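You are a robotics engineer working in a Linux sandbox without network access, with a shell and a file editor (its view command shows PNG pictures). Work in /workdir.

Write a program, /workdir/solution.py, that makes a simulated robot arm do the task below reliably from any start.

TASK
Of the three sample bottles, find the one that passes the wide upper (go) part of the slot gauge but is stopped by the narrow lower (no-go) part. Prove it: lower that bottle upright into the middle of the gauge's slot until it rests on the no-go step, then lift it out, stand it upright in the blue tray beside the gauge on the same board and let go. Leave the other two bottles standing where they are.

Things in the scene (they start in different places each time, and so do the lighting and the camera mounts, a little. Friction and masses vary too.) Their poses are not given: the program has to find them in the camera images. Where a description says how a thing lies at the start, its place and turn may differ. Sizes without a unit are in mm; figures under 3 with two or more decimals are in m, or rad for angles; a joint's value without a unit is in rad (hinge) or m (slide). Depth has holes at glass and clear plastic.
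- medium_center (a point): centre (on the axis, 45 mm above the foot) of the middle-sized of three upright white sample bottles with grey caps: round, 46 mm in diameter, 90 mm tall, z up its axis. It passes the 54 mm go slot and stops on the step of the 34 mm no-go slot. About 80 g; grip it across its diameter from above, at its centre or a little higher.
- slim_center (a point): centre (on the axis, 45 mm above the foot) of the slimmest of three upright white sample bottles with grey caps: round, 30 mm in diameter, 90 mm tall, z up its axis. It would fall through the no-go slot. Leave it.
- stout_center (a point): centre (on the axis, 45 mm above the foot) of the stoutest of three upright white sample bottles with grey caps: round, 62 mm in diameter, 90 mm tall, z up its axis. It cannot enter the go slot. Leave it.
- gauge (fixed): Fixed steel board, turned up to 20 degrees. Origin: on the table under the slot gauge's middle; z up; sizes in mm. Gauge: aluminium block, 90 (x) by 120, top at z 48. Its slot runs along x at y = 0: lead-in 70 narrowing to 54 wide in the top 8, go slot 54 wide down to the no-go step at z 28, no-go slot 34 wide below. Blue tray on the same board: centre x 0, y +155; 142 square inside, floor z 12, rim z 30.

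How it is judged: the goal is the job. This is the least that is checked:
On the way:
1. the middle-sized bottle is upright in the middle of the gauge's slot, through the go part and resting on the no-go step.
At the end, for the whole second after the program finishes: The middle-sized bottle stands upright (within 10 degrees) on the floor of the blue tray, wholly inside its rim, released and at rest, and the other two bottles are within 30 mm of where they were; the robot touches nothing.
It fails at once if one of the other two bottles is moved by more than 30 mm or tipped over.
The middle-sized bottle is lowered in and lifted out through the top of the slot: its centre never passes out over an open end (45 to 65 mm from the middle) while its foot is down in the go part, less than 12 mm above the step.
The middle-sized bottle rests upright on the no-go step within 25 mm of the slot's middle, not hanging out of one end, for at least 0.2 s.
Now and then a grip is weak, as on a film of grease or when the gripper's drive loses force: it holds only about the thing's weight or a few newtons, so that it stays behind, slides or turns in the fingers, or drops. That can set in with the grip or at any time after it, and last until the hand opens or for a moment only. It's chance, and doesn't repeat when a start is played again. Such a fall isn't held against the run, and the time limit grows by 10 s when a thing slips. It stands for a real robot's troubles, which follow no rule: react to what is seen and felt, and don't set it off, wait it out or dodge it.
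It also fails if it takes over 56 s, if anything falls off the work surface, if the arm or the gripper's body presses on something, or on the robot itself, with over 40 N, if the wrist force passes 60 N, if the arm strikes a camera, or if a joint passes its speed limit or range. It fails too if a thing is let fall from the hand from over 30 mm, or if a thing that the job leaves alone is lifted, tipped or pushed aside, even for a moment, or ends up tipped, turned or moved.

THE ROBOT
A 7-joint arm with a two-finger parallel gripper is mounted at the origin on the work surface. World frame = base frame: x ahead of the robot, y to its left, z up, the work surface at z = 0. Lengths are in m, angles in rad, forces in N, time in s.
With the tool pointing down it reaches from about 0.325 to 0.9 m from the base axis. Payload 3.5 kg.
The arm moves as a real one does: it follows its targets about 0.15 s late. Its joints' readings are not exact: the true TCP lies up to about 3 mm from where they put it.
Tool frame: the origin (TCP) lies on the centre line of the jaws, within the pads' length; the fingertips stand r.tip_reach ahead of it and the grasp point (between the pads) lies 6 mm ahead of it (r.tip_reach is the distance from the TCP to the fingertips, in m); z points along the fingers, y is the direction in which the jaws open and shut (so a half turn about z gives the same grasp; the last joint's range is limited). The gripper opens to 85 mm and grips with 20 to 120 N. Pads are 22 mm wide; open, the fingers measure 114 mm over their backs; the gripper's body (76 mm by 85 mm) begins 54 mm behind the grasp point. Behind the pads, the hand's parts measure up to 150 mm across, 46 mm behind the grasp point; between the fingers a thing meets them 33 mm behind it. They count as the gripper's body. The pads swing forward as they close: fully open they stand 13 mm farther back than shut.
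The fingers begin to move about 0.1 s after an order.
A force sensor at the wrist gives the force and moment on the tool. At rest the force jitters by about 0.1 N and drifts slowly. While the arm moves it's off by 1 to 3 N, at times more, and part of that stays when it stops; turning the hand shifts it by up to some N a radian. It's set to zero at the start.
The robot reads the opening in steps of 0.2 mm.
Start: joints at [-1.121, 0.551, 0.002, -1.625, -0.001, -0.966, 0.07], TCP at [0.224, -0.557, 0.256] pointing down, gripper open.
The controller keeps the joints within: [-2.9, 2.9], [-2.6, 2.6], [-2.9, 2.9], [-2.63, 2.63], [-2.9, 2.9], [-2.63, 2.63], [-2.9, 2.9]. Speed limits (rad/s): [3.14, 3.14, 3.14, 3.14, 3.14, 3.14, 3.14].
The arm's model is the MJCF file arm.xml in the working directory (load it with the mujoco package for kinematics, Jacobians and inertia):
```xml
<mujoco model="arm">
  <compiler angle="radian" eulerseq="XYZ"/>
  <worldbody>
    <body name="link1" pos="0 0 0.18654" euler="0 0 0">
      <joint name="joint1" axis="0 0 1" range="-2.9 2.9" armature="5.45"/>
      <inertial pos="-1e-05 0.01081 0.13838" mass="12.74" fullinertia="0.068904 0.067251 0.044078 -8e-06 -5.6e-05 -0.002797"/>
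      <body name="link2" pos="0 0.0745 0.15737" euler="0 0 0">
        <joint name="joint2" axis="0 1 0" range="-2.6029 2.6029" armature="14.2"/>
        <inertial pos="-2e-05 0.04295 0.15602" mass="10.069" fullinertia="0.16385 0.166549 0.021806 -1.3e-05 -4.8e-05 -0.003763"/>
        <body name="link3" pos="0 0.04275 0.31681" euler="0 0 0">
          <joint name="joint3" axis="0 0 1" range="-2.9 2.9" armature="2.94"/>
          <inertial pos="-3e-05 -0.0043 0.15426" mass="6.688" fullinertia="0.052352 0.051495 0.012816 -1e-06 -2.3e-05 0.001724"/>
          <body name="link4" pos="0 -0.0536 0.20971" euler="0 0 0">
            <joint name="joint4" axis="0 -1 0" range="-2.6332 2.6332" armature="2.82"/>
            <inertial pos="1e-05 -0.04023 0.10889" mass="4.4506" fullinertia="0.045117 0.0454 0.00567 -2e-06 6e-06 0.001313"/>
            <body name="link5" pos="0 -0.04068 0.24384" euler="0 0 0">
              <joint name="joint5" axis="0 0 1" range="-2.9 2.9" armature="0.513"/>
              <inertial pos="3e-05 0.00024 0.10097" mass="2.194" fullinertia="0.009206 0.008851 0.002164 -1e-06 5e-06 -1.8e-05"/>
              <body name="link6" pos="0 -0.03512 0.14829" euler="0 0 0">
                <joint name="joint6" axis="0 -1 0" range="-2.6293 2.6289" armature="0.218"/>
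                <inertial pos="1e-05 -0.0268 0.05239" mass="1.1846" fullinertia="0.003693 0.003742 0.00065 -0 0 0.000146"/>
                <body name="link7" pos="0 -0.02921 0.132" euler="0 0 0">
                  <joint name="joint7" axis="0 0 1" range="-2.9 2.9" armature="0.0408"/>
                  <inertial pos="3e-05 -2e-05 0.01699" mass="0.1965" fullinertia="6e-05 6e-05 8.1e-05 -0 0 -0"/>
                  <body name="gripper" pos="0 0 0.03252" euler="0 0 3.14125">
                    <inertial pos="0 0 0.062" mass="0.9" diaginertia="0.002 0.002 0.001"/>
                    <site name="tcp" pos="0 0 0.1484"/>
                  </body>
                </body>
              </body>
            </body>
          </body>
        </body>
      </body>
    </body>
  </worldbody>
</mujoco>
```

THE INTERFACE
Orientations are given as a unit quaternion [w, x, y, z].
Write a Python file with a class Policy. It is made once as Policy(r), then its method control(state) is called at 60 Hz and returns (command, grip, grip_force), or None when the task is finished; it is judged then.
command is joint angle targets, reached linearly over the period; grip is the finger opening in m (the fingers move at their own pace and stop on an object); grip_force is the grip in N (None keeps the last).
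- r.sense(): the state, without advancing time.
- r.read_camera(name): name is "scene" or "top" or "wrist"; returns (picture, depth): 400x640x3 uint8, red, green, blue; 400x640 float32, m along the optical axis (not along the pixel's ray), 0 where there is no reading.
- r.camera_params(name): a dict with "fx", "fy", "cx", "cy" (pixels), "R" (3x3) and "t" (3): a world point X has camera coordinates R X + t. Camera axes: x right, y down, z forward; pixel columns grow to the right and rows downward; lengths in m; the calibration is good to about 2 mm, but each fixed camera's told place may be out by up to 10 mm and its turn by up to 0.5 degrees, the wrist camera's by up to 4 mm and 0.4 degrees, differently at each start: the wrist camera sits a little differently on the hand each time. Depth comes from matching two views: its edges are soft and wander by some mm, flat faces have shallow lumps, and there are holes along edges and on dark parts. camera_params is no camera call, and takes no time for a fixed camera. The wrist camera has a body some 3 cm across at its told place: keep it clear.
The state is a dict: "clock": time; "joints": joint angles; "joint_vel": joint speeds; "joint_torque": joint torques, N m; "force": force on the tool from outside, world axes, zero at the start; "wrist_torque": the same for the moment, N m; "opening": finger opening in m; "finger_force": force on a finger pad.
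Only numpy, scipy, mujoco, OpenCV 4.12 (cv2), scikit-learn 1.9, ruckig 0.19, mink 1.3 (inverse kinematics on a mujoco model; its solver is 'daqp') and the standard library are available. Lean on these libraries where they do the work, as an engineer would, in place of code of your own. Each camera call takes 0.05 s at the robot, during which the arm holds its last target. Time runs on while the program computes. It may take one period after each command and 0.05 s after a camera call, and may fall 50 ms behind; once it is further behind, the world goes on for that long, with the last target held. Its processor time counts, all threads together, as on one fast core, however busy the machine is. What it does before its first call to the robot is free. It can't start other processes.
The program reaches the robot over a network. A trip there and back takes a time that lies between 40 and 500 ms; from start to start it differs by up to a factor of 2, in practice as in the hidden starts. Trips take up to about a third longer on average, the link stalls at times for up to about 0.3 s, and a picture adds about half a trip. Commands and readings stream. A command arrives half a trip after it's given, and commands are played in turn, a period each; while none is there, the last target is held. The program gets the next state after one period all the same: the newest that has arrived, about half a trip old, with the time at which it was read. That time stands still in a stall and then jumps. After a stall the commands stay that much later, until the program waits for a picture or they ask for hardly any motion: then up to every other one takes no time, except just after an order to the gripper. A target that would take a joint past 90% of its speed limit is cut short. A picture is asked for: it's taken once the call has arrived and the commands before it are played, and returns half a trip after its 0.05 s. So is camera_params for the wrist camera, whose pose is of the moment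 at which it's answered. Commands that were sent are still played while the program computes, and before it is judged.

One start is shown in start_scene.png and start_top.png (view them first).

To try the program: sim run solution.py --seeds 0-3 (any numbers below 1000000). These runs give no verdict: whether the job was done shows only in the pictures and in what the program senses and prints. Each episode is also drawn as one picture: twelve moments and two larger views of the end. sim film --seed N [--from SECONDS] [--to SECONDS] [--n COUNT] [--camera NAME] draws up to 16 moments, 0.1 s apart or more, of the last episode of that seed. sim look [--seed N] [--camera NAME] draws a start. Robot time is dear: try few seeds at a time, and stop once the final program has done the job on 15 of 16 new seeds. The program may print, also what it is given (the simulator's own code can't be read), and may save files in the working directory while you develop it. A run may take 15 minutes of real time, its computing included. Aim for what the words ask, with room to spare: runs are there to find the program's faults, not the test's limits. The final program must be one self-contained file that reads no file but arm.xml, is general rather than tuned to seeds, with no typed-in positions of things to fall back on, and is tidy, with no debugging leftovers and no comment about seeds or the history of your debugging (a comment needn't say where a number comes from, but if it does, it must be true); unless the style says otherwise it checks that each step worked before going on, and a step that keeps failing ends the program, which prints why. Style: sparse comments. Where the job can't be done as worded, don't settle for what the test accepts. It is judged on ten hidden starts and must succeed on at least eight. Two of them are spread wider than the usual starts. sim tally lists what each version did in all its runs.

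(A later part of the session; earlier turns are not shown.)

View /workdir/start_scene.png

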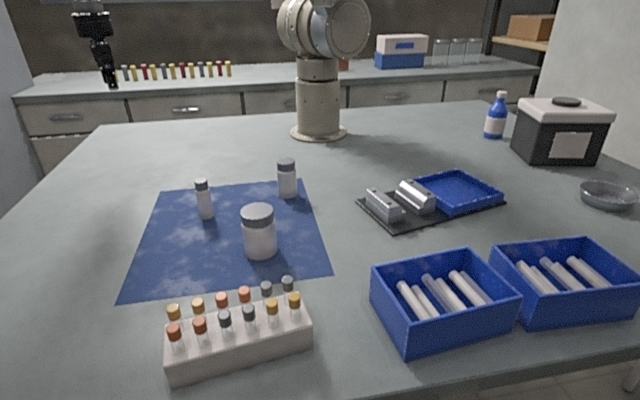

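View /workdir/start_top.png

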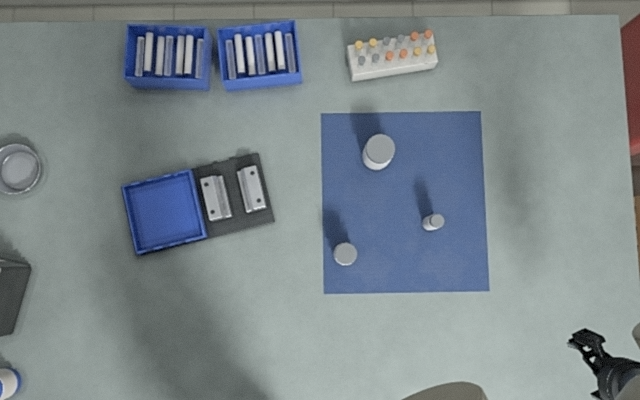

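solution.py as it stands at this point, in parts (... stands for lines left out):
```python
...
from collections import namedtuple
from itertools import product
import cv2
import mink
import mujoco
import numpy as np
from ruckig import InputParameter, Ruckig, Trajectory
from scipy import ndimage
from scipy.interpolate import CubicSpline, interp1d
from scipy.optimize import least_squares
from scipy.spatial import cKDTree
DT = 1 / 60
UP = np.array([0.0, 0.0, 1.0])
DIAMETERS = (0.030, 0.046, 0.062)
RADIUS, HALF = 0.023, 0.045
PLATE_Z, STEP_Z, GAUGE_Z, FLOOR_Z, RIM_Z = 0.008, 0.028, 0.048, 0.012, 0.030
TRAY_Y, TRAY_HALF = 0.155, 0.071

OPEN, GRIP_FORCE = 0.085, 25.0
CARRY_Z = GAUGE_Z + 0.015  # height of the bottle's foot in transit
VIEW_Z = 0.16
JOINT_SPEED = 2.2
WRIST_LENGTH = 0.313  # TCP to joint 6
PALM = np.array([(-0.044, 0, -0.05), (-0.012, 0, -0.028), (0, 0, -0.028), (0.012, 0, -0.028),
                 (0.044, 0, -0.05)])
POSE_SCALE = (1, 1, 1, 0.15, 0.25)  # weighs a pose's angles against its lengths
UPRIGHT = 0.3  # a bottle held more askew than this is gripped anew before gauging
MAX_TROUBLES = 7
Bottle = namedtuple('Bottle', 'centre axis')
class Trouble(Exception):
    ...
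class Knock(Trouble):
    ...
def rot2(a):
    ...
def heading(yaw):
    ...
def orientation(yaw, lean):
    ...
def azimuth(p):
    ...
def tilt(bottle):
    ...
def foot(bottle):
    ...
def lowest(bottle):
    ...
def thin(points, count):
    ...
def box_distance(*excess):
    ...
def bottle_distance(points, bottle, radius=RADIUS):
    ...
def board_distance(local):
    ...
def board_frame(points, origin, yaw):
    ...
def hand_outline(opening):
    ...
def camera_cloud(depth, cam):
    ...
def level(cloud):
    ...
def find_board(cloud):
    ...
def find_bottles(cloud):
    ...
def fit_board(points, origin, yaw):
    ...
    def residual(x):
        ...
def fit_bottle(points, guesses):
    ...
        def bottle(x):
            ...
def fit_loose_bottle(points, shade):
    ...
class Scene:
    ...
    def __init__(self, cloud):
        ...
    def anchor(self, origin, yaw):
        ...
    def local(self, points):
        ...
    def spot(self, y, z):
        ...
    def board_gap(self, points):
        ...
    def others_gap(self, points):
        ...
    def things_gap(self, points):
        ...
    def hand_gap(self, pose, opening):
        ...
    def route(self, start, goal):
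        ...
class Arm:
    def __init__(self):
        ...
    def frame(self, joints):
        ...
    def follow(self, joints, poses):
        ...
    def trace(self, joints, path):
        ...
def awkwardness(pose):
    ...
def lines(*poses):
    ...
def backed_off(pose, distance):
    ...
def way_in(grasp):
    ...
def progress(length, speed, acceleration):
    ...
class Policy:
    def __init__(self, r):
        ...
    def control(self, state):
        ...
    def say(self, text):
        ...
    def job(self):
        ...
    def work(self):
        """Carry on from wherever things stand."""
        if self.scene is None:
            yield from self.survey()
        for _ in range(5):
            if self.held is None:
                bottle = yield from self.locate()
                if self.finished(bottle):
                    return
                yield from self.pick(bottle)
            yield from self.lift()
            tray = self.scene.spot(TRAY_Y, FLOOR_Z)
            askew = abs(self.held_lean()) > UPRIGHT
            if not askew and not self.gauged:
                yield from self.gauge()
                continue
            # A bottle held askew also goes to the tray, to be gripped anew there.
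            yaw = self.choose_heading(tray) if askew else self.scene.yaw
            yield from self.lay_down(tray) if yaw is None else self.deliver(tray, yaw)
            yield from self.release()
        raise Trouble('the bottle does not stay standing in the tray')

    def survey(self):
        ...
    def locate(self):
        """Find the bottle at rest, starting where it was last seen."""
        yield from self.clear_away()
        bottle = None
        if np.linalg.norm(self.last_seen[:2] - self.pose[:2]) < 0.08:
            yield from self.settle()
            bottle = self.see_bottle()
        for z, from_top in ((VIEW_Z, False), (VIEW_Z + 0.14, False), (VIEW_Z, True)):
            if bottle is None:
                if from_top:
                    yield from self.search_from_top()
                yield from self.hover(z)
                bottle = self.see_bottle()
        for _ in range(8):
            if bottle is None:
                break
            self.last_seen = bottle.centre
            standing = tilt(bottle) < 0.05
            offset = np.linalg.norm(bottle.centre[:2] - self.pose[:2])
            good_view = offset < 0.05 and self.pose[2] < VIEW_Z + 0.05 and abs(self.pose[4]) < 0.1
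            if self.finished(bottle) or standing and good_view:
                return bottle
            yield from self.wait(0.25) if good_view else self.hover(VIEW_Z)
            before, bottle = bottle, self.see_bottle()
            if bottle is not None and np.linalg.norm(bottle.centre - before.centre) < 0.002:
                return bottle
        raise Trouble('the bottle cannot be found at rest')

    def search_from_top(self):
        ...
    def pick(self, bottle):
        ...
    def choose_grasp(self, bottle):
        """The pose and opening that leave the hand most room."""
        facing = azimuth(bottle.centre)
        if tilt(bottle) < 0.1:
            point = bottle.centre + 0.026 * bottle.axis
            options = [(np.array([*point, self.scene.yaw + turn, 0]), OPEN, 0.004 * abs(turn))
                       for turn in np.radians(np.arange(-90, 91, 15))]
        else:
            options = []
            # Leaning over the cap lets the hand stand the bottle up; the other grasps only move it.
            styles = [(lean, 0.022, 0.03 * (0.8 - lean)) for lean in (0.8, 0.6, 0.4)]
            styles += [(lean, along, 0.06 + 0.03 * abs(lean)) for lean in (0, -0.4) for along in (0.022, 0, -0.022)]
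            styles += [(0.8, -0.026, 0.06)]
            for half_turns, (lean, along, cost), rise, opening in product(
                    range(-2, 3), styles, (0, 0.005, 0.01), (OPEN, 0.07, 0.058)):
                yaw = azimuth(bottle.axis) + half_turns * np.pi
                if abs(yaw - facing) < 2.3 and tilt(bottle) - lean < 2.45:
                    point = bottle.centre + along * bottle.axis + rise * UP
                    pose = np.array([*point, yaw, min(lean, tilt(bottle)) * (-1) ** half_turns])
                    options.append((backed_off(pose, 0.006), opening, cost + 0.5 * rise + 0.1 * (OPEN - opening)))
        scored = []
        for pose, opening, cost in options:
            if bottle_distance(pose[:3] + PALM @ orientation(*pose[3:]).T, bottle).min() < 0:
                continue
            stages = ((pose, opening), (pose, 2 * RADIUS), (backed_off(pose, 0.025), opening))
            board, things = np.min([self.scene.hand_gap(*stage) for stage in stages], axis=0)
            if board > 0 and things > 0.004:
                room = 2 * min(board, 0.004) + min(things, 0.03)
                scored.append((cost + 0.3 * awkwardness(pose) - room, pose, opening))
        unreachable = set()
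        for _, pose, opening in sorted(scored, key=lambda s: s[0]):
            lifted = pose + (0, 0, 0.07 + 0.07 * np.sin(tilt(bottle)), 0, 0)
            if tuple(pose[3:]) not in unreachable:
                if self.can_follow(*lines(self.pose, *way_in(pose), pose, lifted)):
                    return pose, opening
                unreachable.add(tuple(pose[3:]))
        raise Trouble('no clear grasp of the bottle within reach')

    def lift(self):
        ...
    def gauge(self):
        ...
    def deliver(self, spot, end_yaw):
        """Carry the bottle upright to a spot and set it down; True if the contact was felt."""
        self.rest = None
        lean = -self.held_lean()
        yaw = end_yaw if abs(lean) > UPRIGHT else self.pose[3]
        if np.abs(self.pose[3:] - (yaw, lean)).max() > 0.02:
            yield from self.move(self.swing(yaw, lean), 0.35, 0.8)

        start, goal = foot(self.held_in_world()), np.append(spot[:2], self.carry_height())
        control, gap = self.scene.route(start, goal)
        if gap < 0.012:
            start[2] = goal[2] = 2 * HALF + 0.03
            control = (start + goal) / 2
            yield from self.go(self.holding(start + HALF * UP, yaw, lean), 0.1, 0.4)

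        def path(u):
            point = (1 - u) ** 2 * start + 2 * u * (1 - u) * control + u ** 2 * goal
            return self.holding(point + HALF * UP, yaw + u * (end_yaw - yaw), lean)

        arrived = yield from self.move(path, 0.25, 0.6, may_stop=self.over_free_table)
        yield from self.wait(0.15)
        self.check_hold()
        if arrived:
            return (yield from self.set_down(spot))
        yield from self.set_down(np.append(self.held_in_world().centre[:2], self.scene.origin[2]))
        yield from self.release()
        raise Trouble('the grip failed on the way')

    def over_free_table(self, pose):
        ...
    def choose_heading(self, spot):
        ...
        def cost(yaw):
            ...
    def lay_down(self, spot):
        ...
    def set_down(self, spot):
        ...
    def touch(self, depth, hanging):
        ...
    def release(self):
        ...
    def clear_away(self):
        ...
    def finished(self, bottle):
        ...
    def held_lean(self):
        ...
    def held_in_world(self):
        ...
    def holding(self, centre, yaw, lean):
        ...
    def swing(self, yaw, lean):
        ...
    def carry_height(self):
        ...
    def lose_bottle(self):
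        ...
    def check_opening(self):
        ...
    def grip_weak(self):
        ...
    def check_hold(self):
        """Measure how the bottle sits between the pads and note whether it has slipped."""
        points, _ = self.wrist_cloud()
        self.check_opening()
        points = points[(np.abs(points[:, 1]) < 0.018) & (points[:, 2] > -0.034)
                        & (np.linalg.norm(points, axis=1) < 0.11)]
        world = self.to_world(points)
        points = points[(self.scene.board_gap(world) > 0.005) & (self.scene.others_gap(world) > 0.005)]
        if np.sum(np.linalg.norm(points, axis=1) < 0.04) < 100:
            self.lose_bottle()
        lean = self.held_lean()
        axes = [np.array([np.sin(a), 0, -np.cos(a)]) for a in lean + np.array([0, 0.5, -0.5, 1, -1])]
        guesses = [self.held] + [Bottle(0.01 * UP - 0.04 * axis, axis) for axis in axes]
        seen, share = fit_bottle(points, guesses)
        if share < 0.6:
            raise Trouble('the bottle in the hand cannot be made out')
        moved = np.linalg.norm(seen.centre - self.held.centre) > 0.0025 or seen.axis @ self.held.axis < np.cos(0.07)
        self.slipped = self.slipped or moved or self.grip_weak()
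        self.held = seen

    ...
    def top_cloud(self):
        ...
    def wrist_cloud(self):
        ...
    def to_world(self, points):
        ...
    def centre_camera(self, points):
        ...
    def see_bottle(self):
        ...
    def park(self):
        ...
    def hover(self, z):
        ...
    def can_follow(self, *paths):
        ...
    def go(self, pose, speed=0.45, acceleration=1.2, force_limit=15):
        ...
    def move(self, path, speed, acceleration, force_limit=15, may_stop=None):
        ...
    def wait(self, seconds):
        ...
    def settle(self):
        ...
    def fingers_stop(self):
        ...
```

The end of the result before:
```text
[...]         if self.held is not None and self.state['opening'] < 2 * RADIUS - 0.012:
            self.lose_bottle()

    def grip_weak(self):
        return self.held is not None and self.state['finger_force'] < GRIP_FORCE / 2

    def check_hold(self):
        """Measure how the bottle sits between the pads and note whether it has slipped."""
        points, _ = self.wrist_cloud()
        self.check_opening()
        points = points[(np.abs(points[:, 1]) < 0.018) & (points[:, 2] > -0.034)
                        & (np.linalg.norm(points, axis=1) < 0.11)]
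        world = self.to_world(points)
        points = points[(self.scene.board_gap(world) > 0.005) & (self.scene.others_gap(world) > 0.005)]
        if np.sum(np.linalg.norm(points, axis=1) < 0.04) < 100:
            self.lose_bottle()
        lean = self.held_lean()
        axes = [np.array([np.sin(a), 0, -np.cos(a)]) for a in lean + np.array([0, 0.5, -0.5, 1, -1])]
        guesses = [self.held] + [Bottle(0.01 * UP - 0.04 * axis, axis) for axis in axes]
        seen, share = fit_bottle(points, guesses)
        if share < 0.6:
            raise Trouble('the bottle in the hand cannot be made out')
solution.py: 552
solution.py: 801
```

```bash
cd /workdir; python3 - <<'E'
s=open('solution.py').read()
def sub(a,b):
    global s
    assert s.count(a)==1,(s.count(a),a)
    s=s.replace(a,b)
sub("JOINT_SPEED = 2.2","JOINT_SPEED = 2.0")
sub("start, goal = foot(self.held_in_world()), np.append(spot[:2], self.carry_height())","start = self.held_in_world().centre - HALF * UP\n        goal = np.append(spot[:2], self.carry_height())")
sub("(lean, along, 0.06 + 0.03 * abs(lean)) for lean in (0, -0.4) for along in (0.022, 0, -0.022)]","(lean, along, 0.06 + 0.03 * abs(lean))\n                       for lean in (0, -0.4) for along in (0.022, 0, -0.022)]")
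sub("""        moved = np.linalg.norm(seen.centre - self.held.centre) > 0.0025 or seen.axis @ self.held.axis < np.cos(0.07)
        self.slipped = self.slipped or moved or self.grip_weak()""","""        slid = np.linalg.norm(seen.centre - self.held.centre) > 0.0025
        turned = seen.axis @ self.held.axis < np.cos(0.07)
        self.slipped = self.slipped or slid or turned or self.grip_weak()""")
sub("yield from self.lay_down(tray) if yaw is None else self.deliver(tray, yaw)","yield from (self.lay_down(tray) if yaw is None else self.deliver(tray, yaw))")
sub("yield from self.wait(0.25) if good_view else self.hover(VIEW_Z)","yield from (self.wait(0.25) if good_view else self.hover(VIEW_Z))")
open('solution.py','w').write(s)
E
sim run solution.py --seeds 100-107
```

```text
seed 100: ran (25.67 s, 0.38 s of it while the program computed)
  peaks (forces smoothed over 0.04 s; joint_speed as a share of its limit): {'wrist_N': 7.05, 'joint_speed': 0.29}
  printed:
     16.1 s  the bottle rests on the no-go step, off its middle by [-0.1 -0.3 -0. ] mm
     24.3 s  done: the bottle was stopped by the no-go step and stands in the tray
seed 101: ran (24.66 s, 0.31 s of it while the program computed)
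  peaks (forces smoothed over 0.04 s; joint_speed as a share of its limit): {'wrist_N': 6.31, 'joint_speed': 0.28}
  printed:
     15.7 s  the bottle rests on the no-go step, off its middle by [-0.2  0.3  0.1] mm
     23.3 s  done: the bottle was stopped by the no-go step and stands in the tray
seed 102: ran (36.45 s, 0.34 s of it while the program computed)
  peaks (forces smoothed over 0.04 s; joint_speed as a share of its limit): {'wrist_N': 6.9, 'joint_speed': 0.3}
  printed:
     16.1 s  trouble: the grip failed on the way
     27.2 s  the bottle rests on the no-go step, off its middle by [-0.1  0.1  0. ] mm
     35.1 s  done: the bottle was stopped by the no-go step and stands in the tray
seed 103: ran (23.77 s, 0.3 s of it while the program computed)
  peaks (forces smoothed over 0.04 s; joint_speed as a share of its limit): {'wrist_N': 9.08, 'joint_speed': 0.31}
  printed:
     14.6 s  the bottle rests on the no-go step, off its middle by [-0.1 -0.3 -0.1] mm
     22.4 s  done: the bottle was stopped by the no-go step and stands in the tray
seed 104: ran (26.96 s, 0.22 s of it while the program computed)
  peaks (forces smoothed over 0.04 s; joint_speed as a share of its limit): {'wrist_N': 7.3, 'joint_speed': 0.29}
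  printed:
     17.4 s  the bottle rests on the no-go step, off its middle by [-0.2 -0.   0.2] mm
     25.6 s  done: the bottle was stopped by the no-go step and stands in the tray
seed 105: ran (24.62 s, 0.27 s of it while the program computed)
  peaks (forces smoothed over 0.04 s; joint_speed as a share of its limit): {'wrist_N': 7.27, 'joint_speed': 0.3}
  printed:
     15.3 s  the bottle rests on the no-go step, off its middle by [ 0.   0.1 -0.4] mm
     23.3 s  done: the bottle was stopped by the no-go step and stands in the tray
seed 106: ran (25.58 s, 0.38 s of it while the program computed)
  peaks (forces smoothed over 0.04 s; joint_speed as a share of its limit): {'wrist_N': 6.5, 'joint_speed': 0.28}
  printed:
     16.6 s  the bottle rests on the no-go step, off its middle by [-0.1  0.1  0. ] mm
     24.2 s  done: the bottle was stopped by the no-go step and stands in the tray
seed 107: ran (25.12 s, 0.35 s of it while the program computed)
  peaks (forces smoothed over 0.04 s; joint_speed as a share of its limit): {'wrist_N': 8.19, 'joint_speed': 0.29}
  printed:
     15.5 s  the bottle rests on the no-go step, off its middle by [-0.2 -0.1 -0.2] mm
     23.8 s  done: the bottle was stopped by the no-go step and stands in the tray
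seed 100 drawn, picture: /workdir/pics/film_30_100.png
seed 101 drawn, picture: /workdir/pics/film_30_101.png
seed 102 drawn, picture: /workdir/pics/film_30_102.png
seed 103 drawn, picture: /workdir/pics/film_30_103.png
seed 104 drawn, picture: /workdir/pics/film_30_104.png
seed 105 drawn, picture: /workdir/pics/film_30_105.png
seed 106 drawn, picture: /workdir/pics/film_30_106.png
seed 107 drawn, picture: /workdir/pics/film_30_107.png
8 run
```

```bash
cd /workdir; sim run solution.py --seeds 108-115; python3 - <<'E'
import cv2,glob,numpy as np
ims=[]
for n in range(100,116):
    im=cv2.imread(glob.glob(f'pics/film_*_{n}.png')[0]); t=cv2.resize(np.hstack([im[:225,:300],im[450:675,900:],cv2.resize(im[675:,:600],(300,225))]),(900,225)); cv2.putText(t,str(n),(5,215),0,.7,(0,255,255),2); ims.append(t)
cv2.imwrite('dev/a.png',np.hstack([np.vstack(ims[:8]),np.vstack(ims[8:])]))
E
```

View /workdir/dev/a.png

```text
seed 108: ran (24.41 s, 0.28 s of it while the program computed)
  peaks (forces smoothed over 0.04 s; joint_speed as a share of its limit): {'wrist_N': 6.02, 'joint_speed': 0.31}
  printed:
     15.4 s  the bottle rests on the no-go step, off its middle by [-0.  -0.1 -0.1] mm
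     23.1 s  done: the bottle was stopped by the no-go step and stands in the tray
seed 109: ran (23.97 s, 0.29 s of it while the program computed)
  peaks (forces smoothed over 0.04 s; joint_speed as a share of its limit): {'wrist_N': 7.32, 'joint_speed': 0.28}
  printed:
     14.8 s  the bottle rests on the no-go step, off its middle by [-0.3  0.   0.1] mm
     22.6 s  done: the bottle was stopped by the no-go step and stands in the tray
seed 110: ran (25.78 s, 0.24 s of it while the program computed)
  peaks (forces smoothed over 0.04 s; joint_speed as a share of its limit): {'wrist_N': 7.25, 'joint_speed': 0.3}
  printed:
     16.9 s  the bottle rests on the no-go step, off its middle by [-0.  -0.1  0.1] mm
     24.5 s  done: the bottle was stopped by the no-go step and stands in the tray
seed 111: ran (24.51 s, 0.28 s of it while the program computed)
  peaks (forces smoothed over 0.04 s; joint_speed as a share of its limit): {'wrist_N': 8.05, 'joint_speed': 0.29}
  printed:
     15.3 s  the bottle rests on the no-go step, off its middle by [-0.2 -0.3  0.1] mm
     23.2 s  done: the bottle was stopped by the no-go step and stands in the tray
seed 112: ran (26.32 s, 0.23 s of it while the program computed)
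  peaks (forces smoothed over 0.04 s; joint_speed as a share of its limit): {'wrist_N': 8.87, 'joint_speed': 0.33}
  printed:
     17.1 s  the bottle rests on the no-go step, off its middle by [-0.3 -0.  -0.3] mm
     25.0 s  done: the bottle was stopped by the no-go step and stands in the tray
seed 113: ran (24.12 s, 0.34 s of it while the program computed)
  peaks (forces smoothed over 0.04 s; joint_speed as a share of its limit): {'wrist_N': 8.3, 'joint_speed': 0.29}
  printed:
     14.9 s  the bottle rests on the no-go step, off its middle by [-0.   0.2 -0.4] mm
     22.8 s  done: the bottle was stopped by the no-go step and stands in the tray
seed 114: ran (23.34 s, 0.34 s of it while the program computed)
  peaks (forces smoothed over 0.04 s; joint_speed as a share of its limit): {'wrist_N': 10.42, 'joint_speed': 0.29}
  printed:
     14.2 s  the bottle rests on the no-go step, off its middle by [-0.1  0.2  0.2] mm
     22.0 s  done: the bottle was stopped by the no-go step and stands in the tray
seed 115: ran (24.98 s, 0.28 s of it while the program computed)
  peaks (forces smoothed over 0.04 s; joint_speed as a share of its limit): {'wrist_N': 7.98, 'joint_speed': 0.27}
  printed:
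     15.4 s  the bottle rests on the no-go step, off its middle by [-0.   0.3 -0.1] mm
     23.6 s  done: the bottle was stopped by the no-go step and stands in the tray
seed 108 drawn, picture: /workdir/pics/film_38_108.png
seed 109 drawn, picture: /workdir/pics/film_38_109.png
seed 110 drawn, picture: /workdir/pics/film_38_110.png
seed 111 drawn, picture: /workdir/pics/film_38_111.png
seed 112 drawn, picture: /workdir/pics/film_38_112.png
seed 113 drawn, picture: /workdir/pics/film_38_113.png
seed 114 drawn, picture: /workdir/pics/film_38_114.png
seed 115 drawn, picture: /workdir/pics/film_38_115.png
8 run
```

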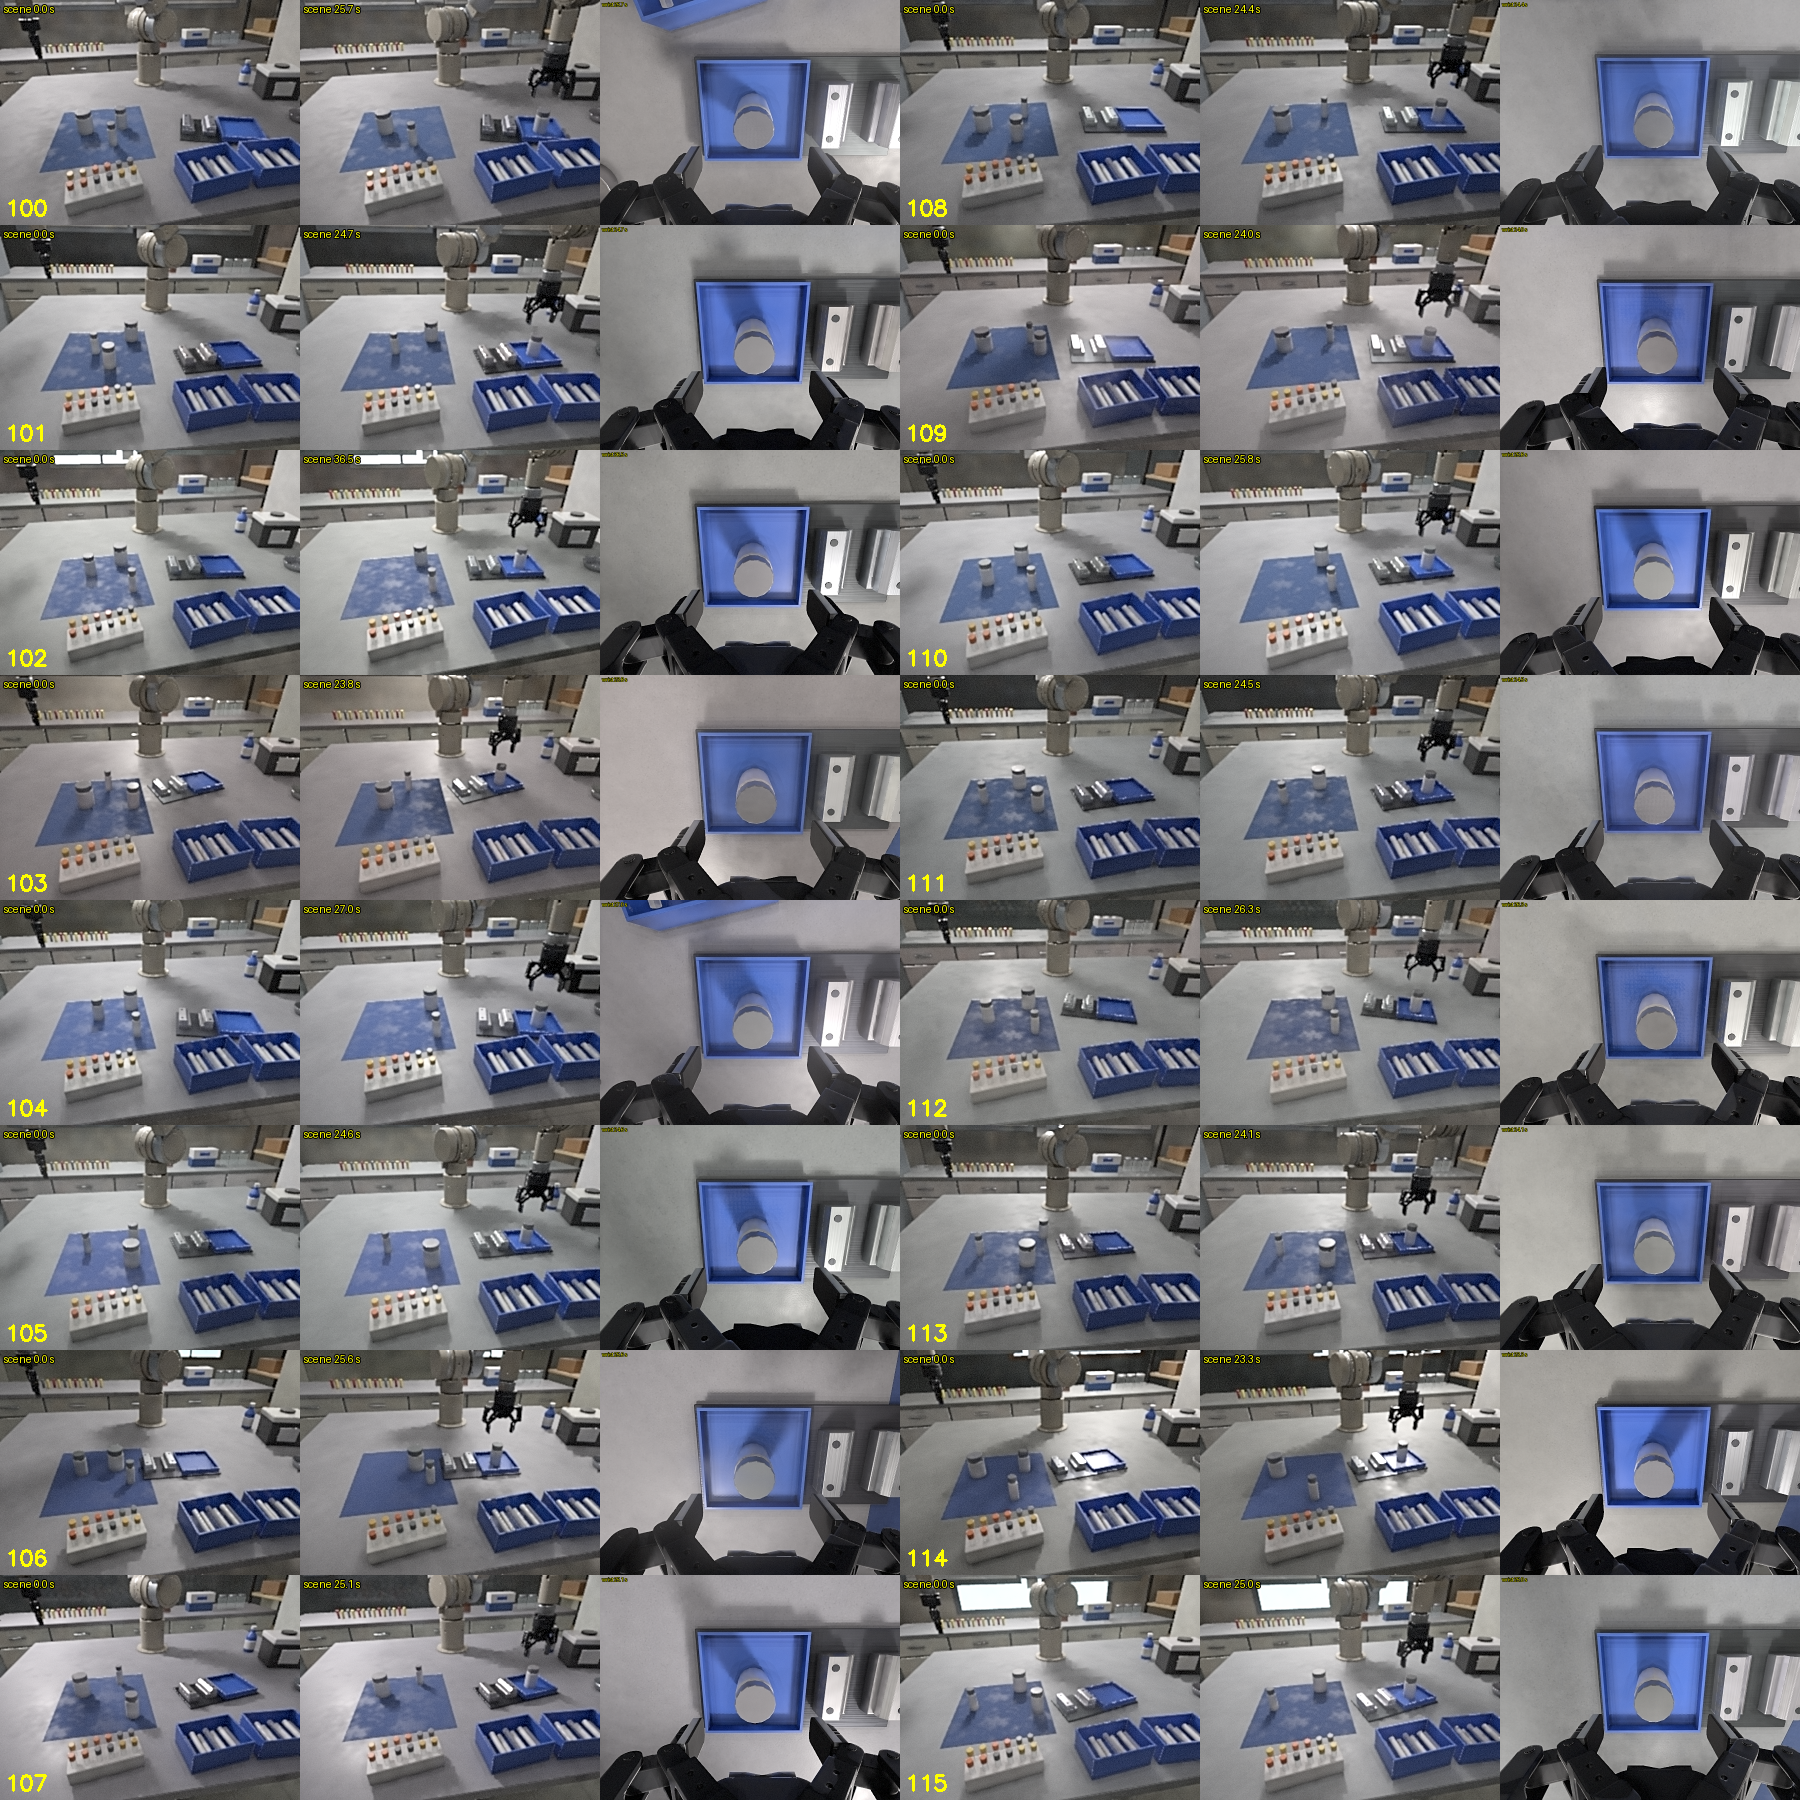

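```bash
cd /workdir; sim film --seed 106 --from 12 --to 18.5 --n 12 --camera scene; sim tally; grep -nE "seed|debug|open\(|pickle" solution.py; rm -rf __pycache__; wc -l solution.py; ls -t pics | head -2
```

View /workdir/pics/film_30_102.png

```text
picture: /workdir/pics/part_1_106.png
version 1, dev/grab.py: 6 runs, on seeds 0-5; peak wrist force 0 N, highest fall 0 mm, largest shift of a thing to be left alone 0 mm
version 2, dev/probe.py: 2 runs, on seeds 0-1; peak wrist force 24 N, highest fall 0 mm, largest shift of a thing to be left alone 0 mm
version 3, dev/trace.py: 4 runs, on seeds 0-3; peak wrist force 8 N, highest fall 0 mm, largest shift of a thing to be left alone 0 mm
version 4, dev/fault.py: 4 runs, on seeds 0-3; peak wrist force 8 N, highest fall 37 mm, largest shift of a thing to be left alone 0 mm
version 5, dev/fault.py: 6 runs, on seeds 0-3; peak wrist force 26 N, highest fall 37 mm, largest shift of a thing to be left alone 0 mm
version 6, solution.py as it stands: 16 runs, on seeds 100-115; peak wrist force 10 N, highest fall 0 mm, largest shift of a thing to be left alone 0 mm
943 solution.py
part_1_106.png
film_38_115.png
```

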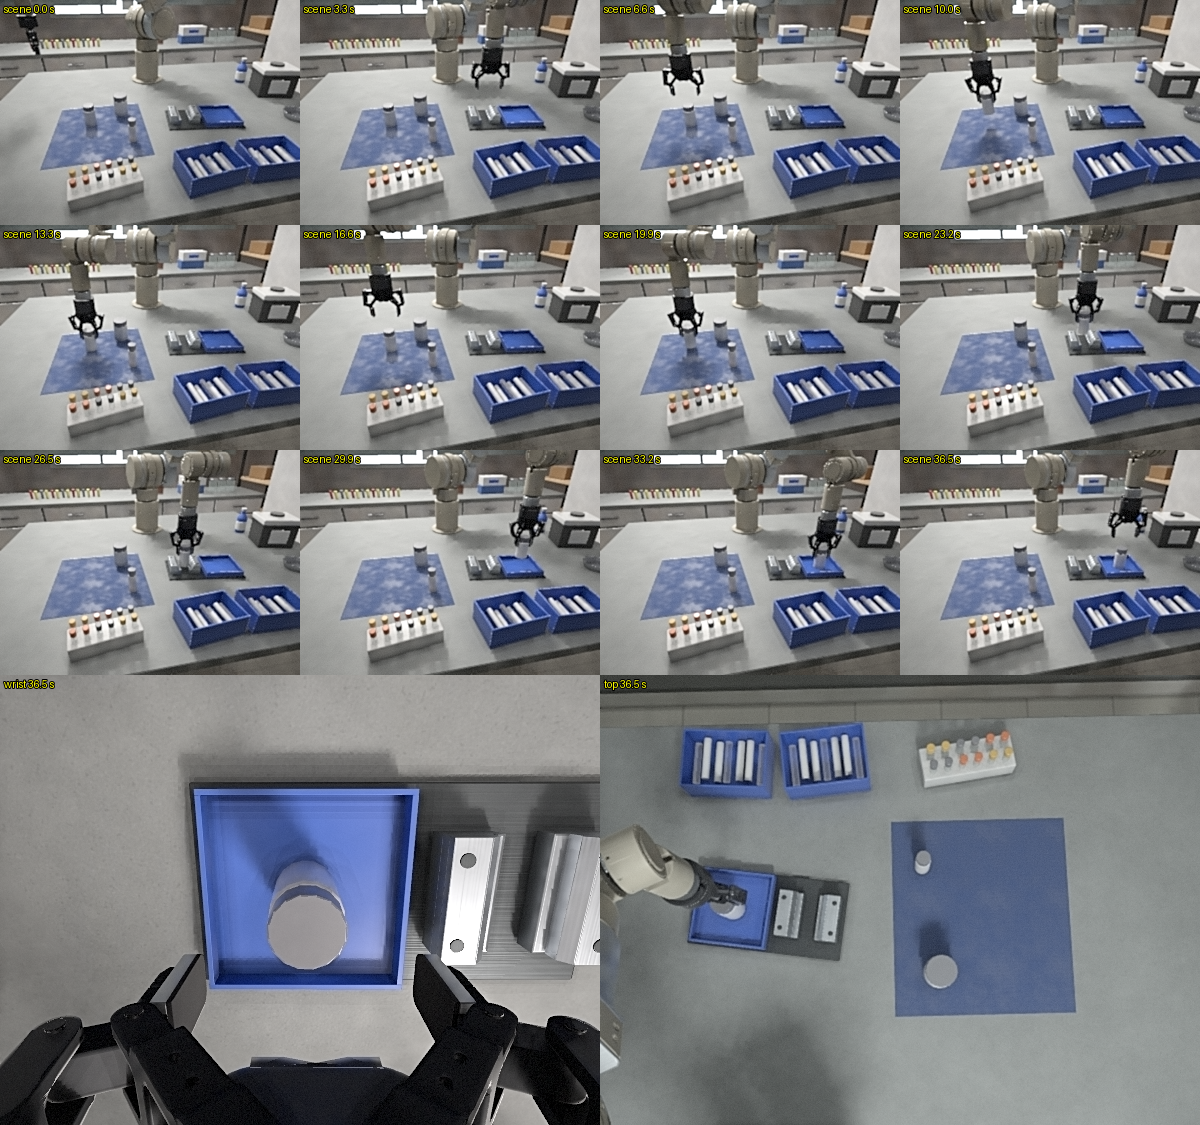

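View /workdir/pics/part_1_106.png

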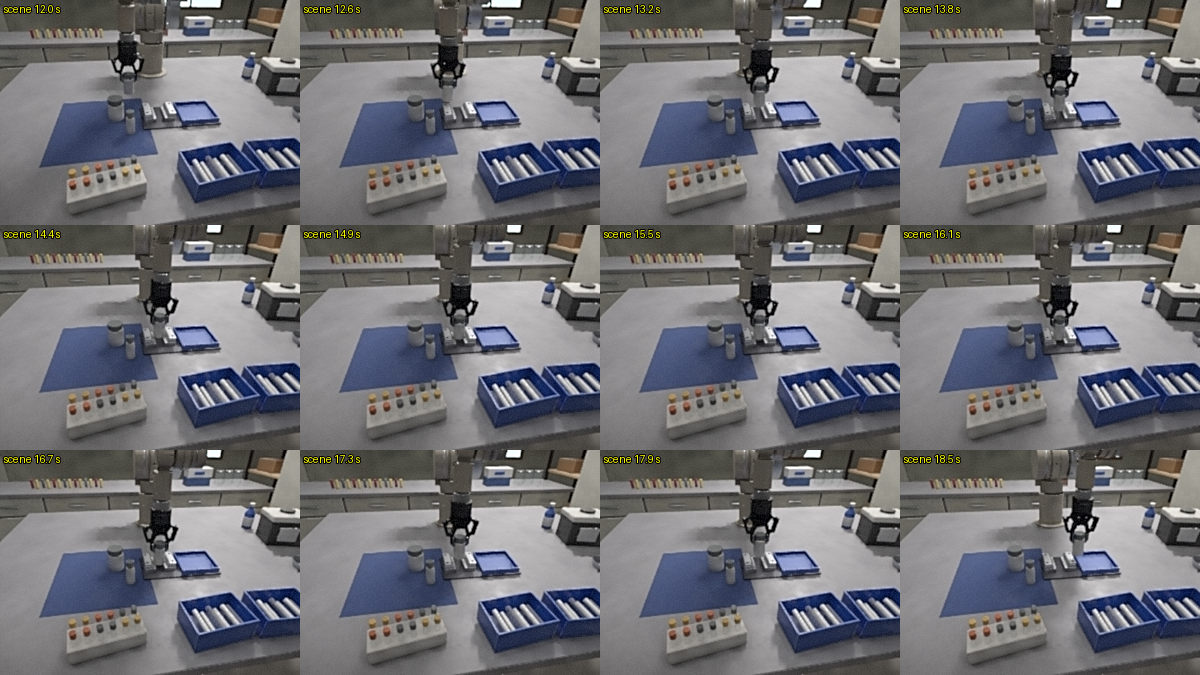

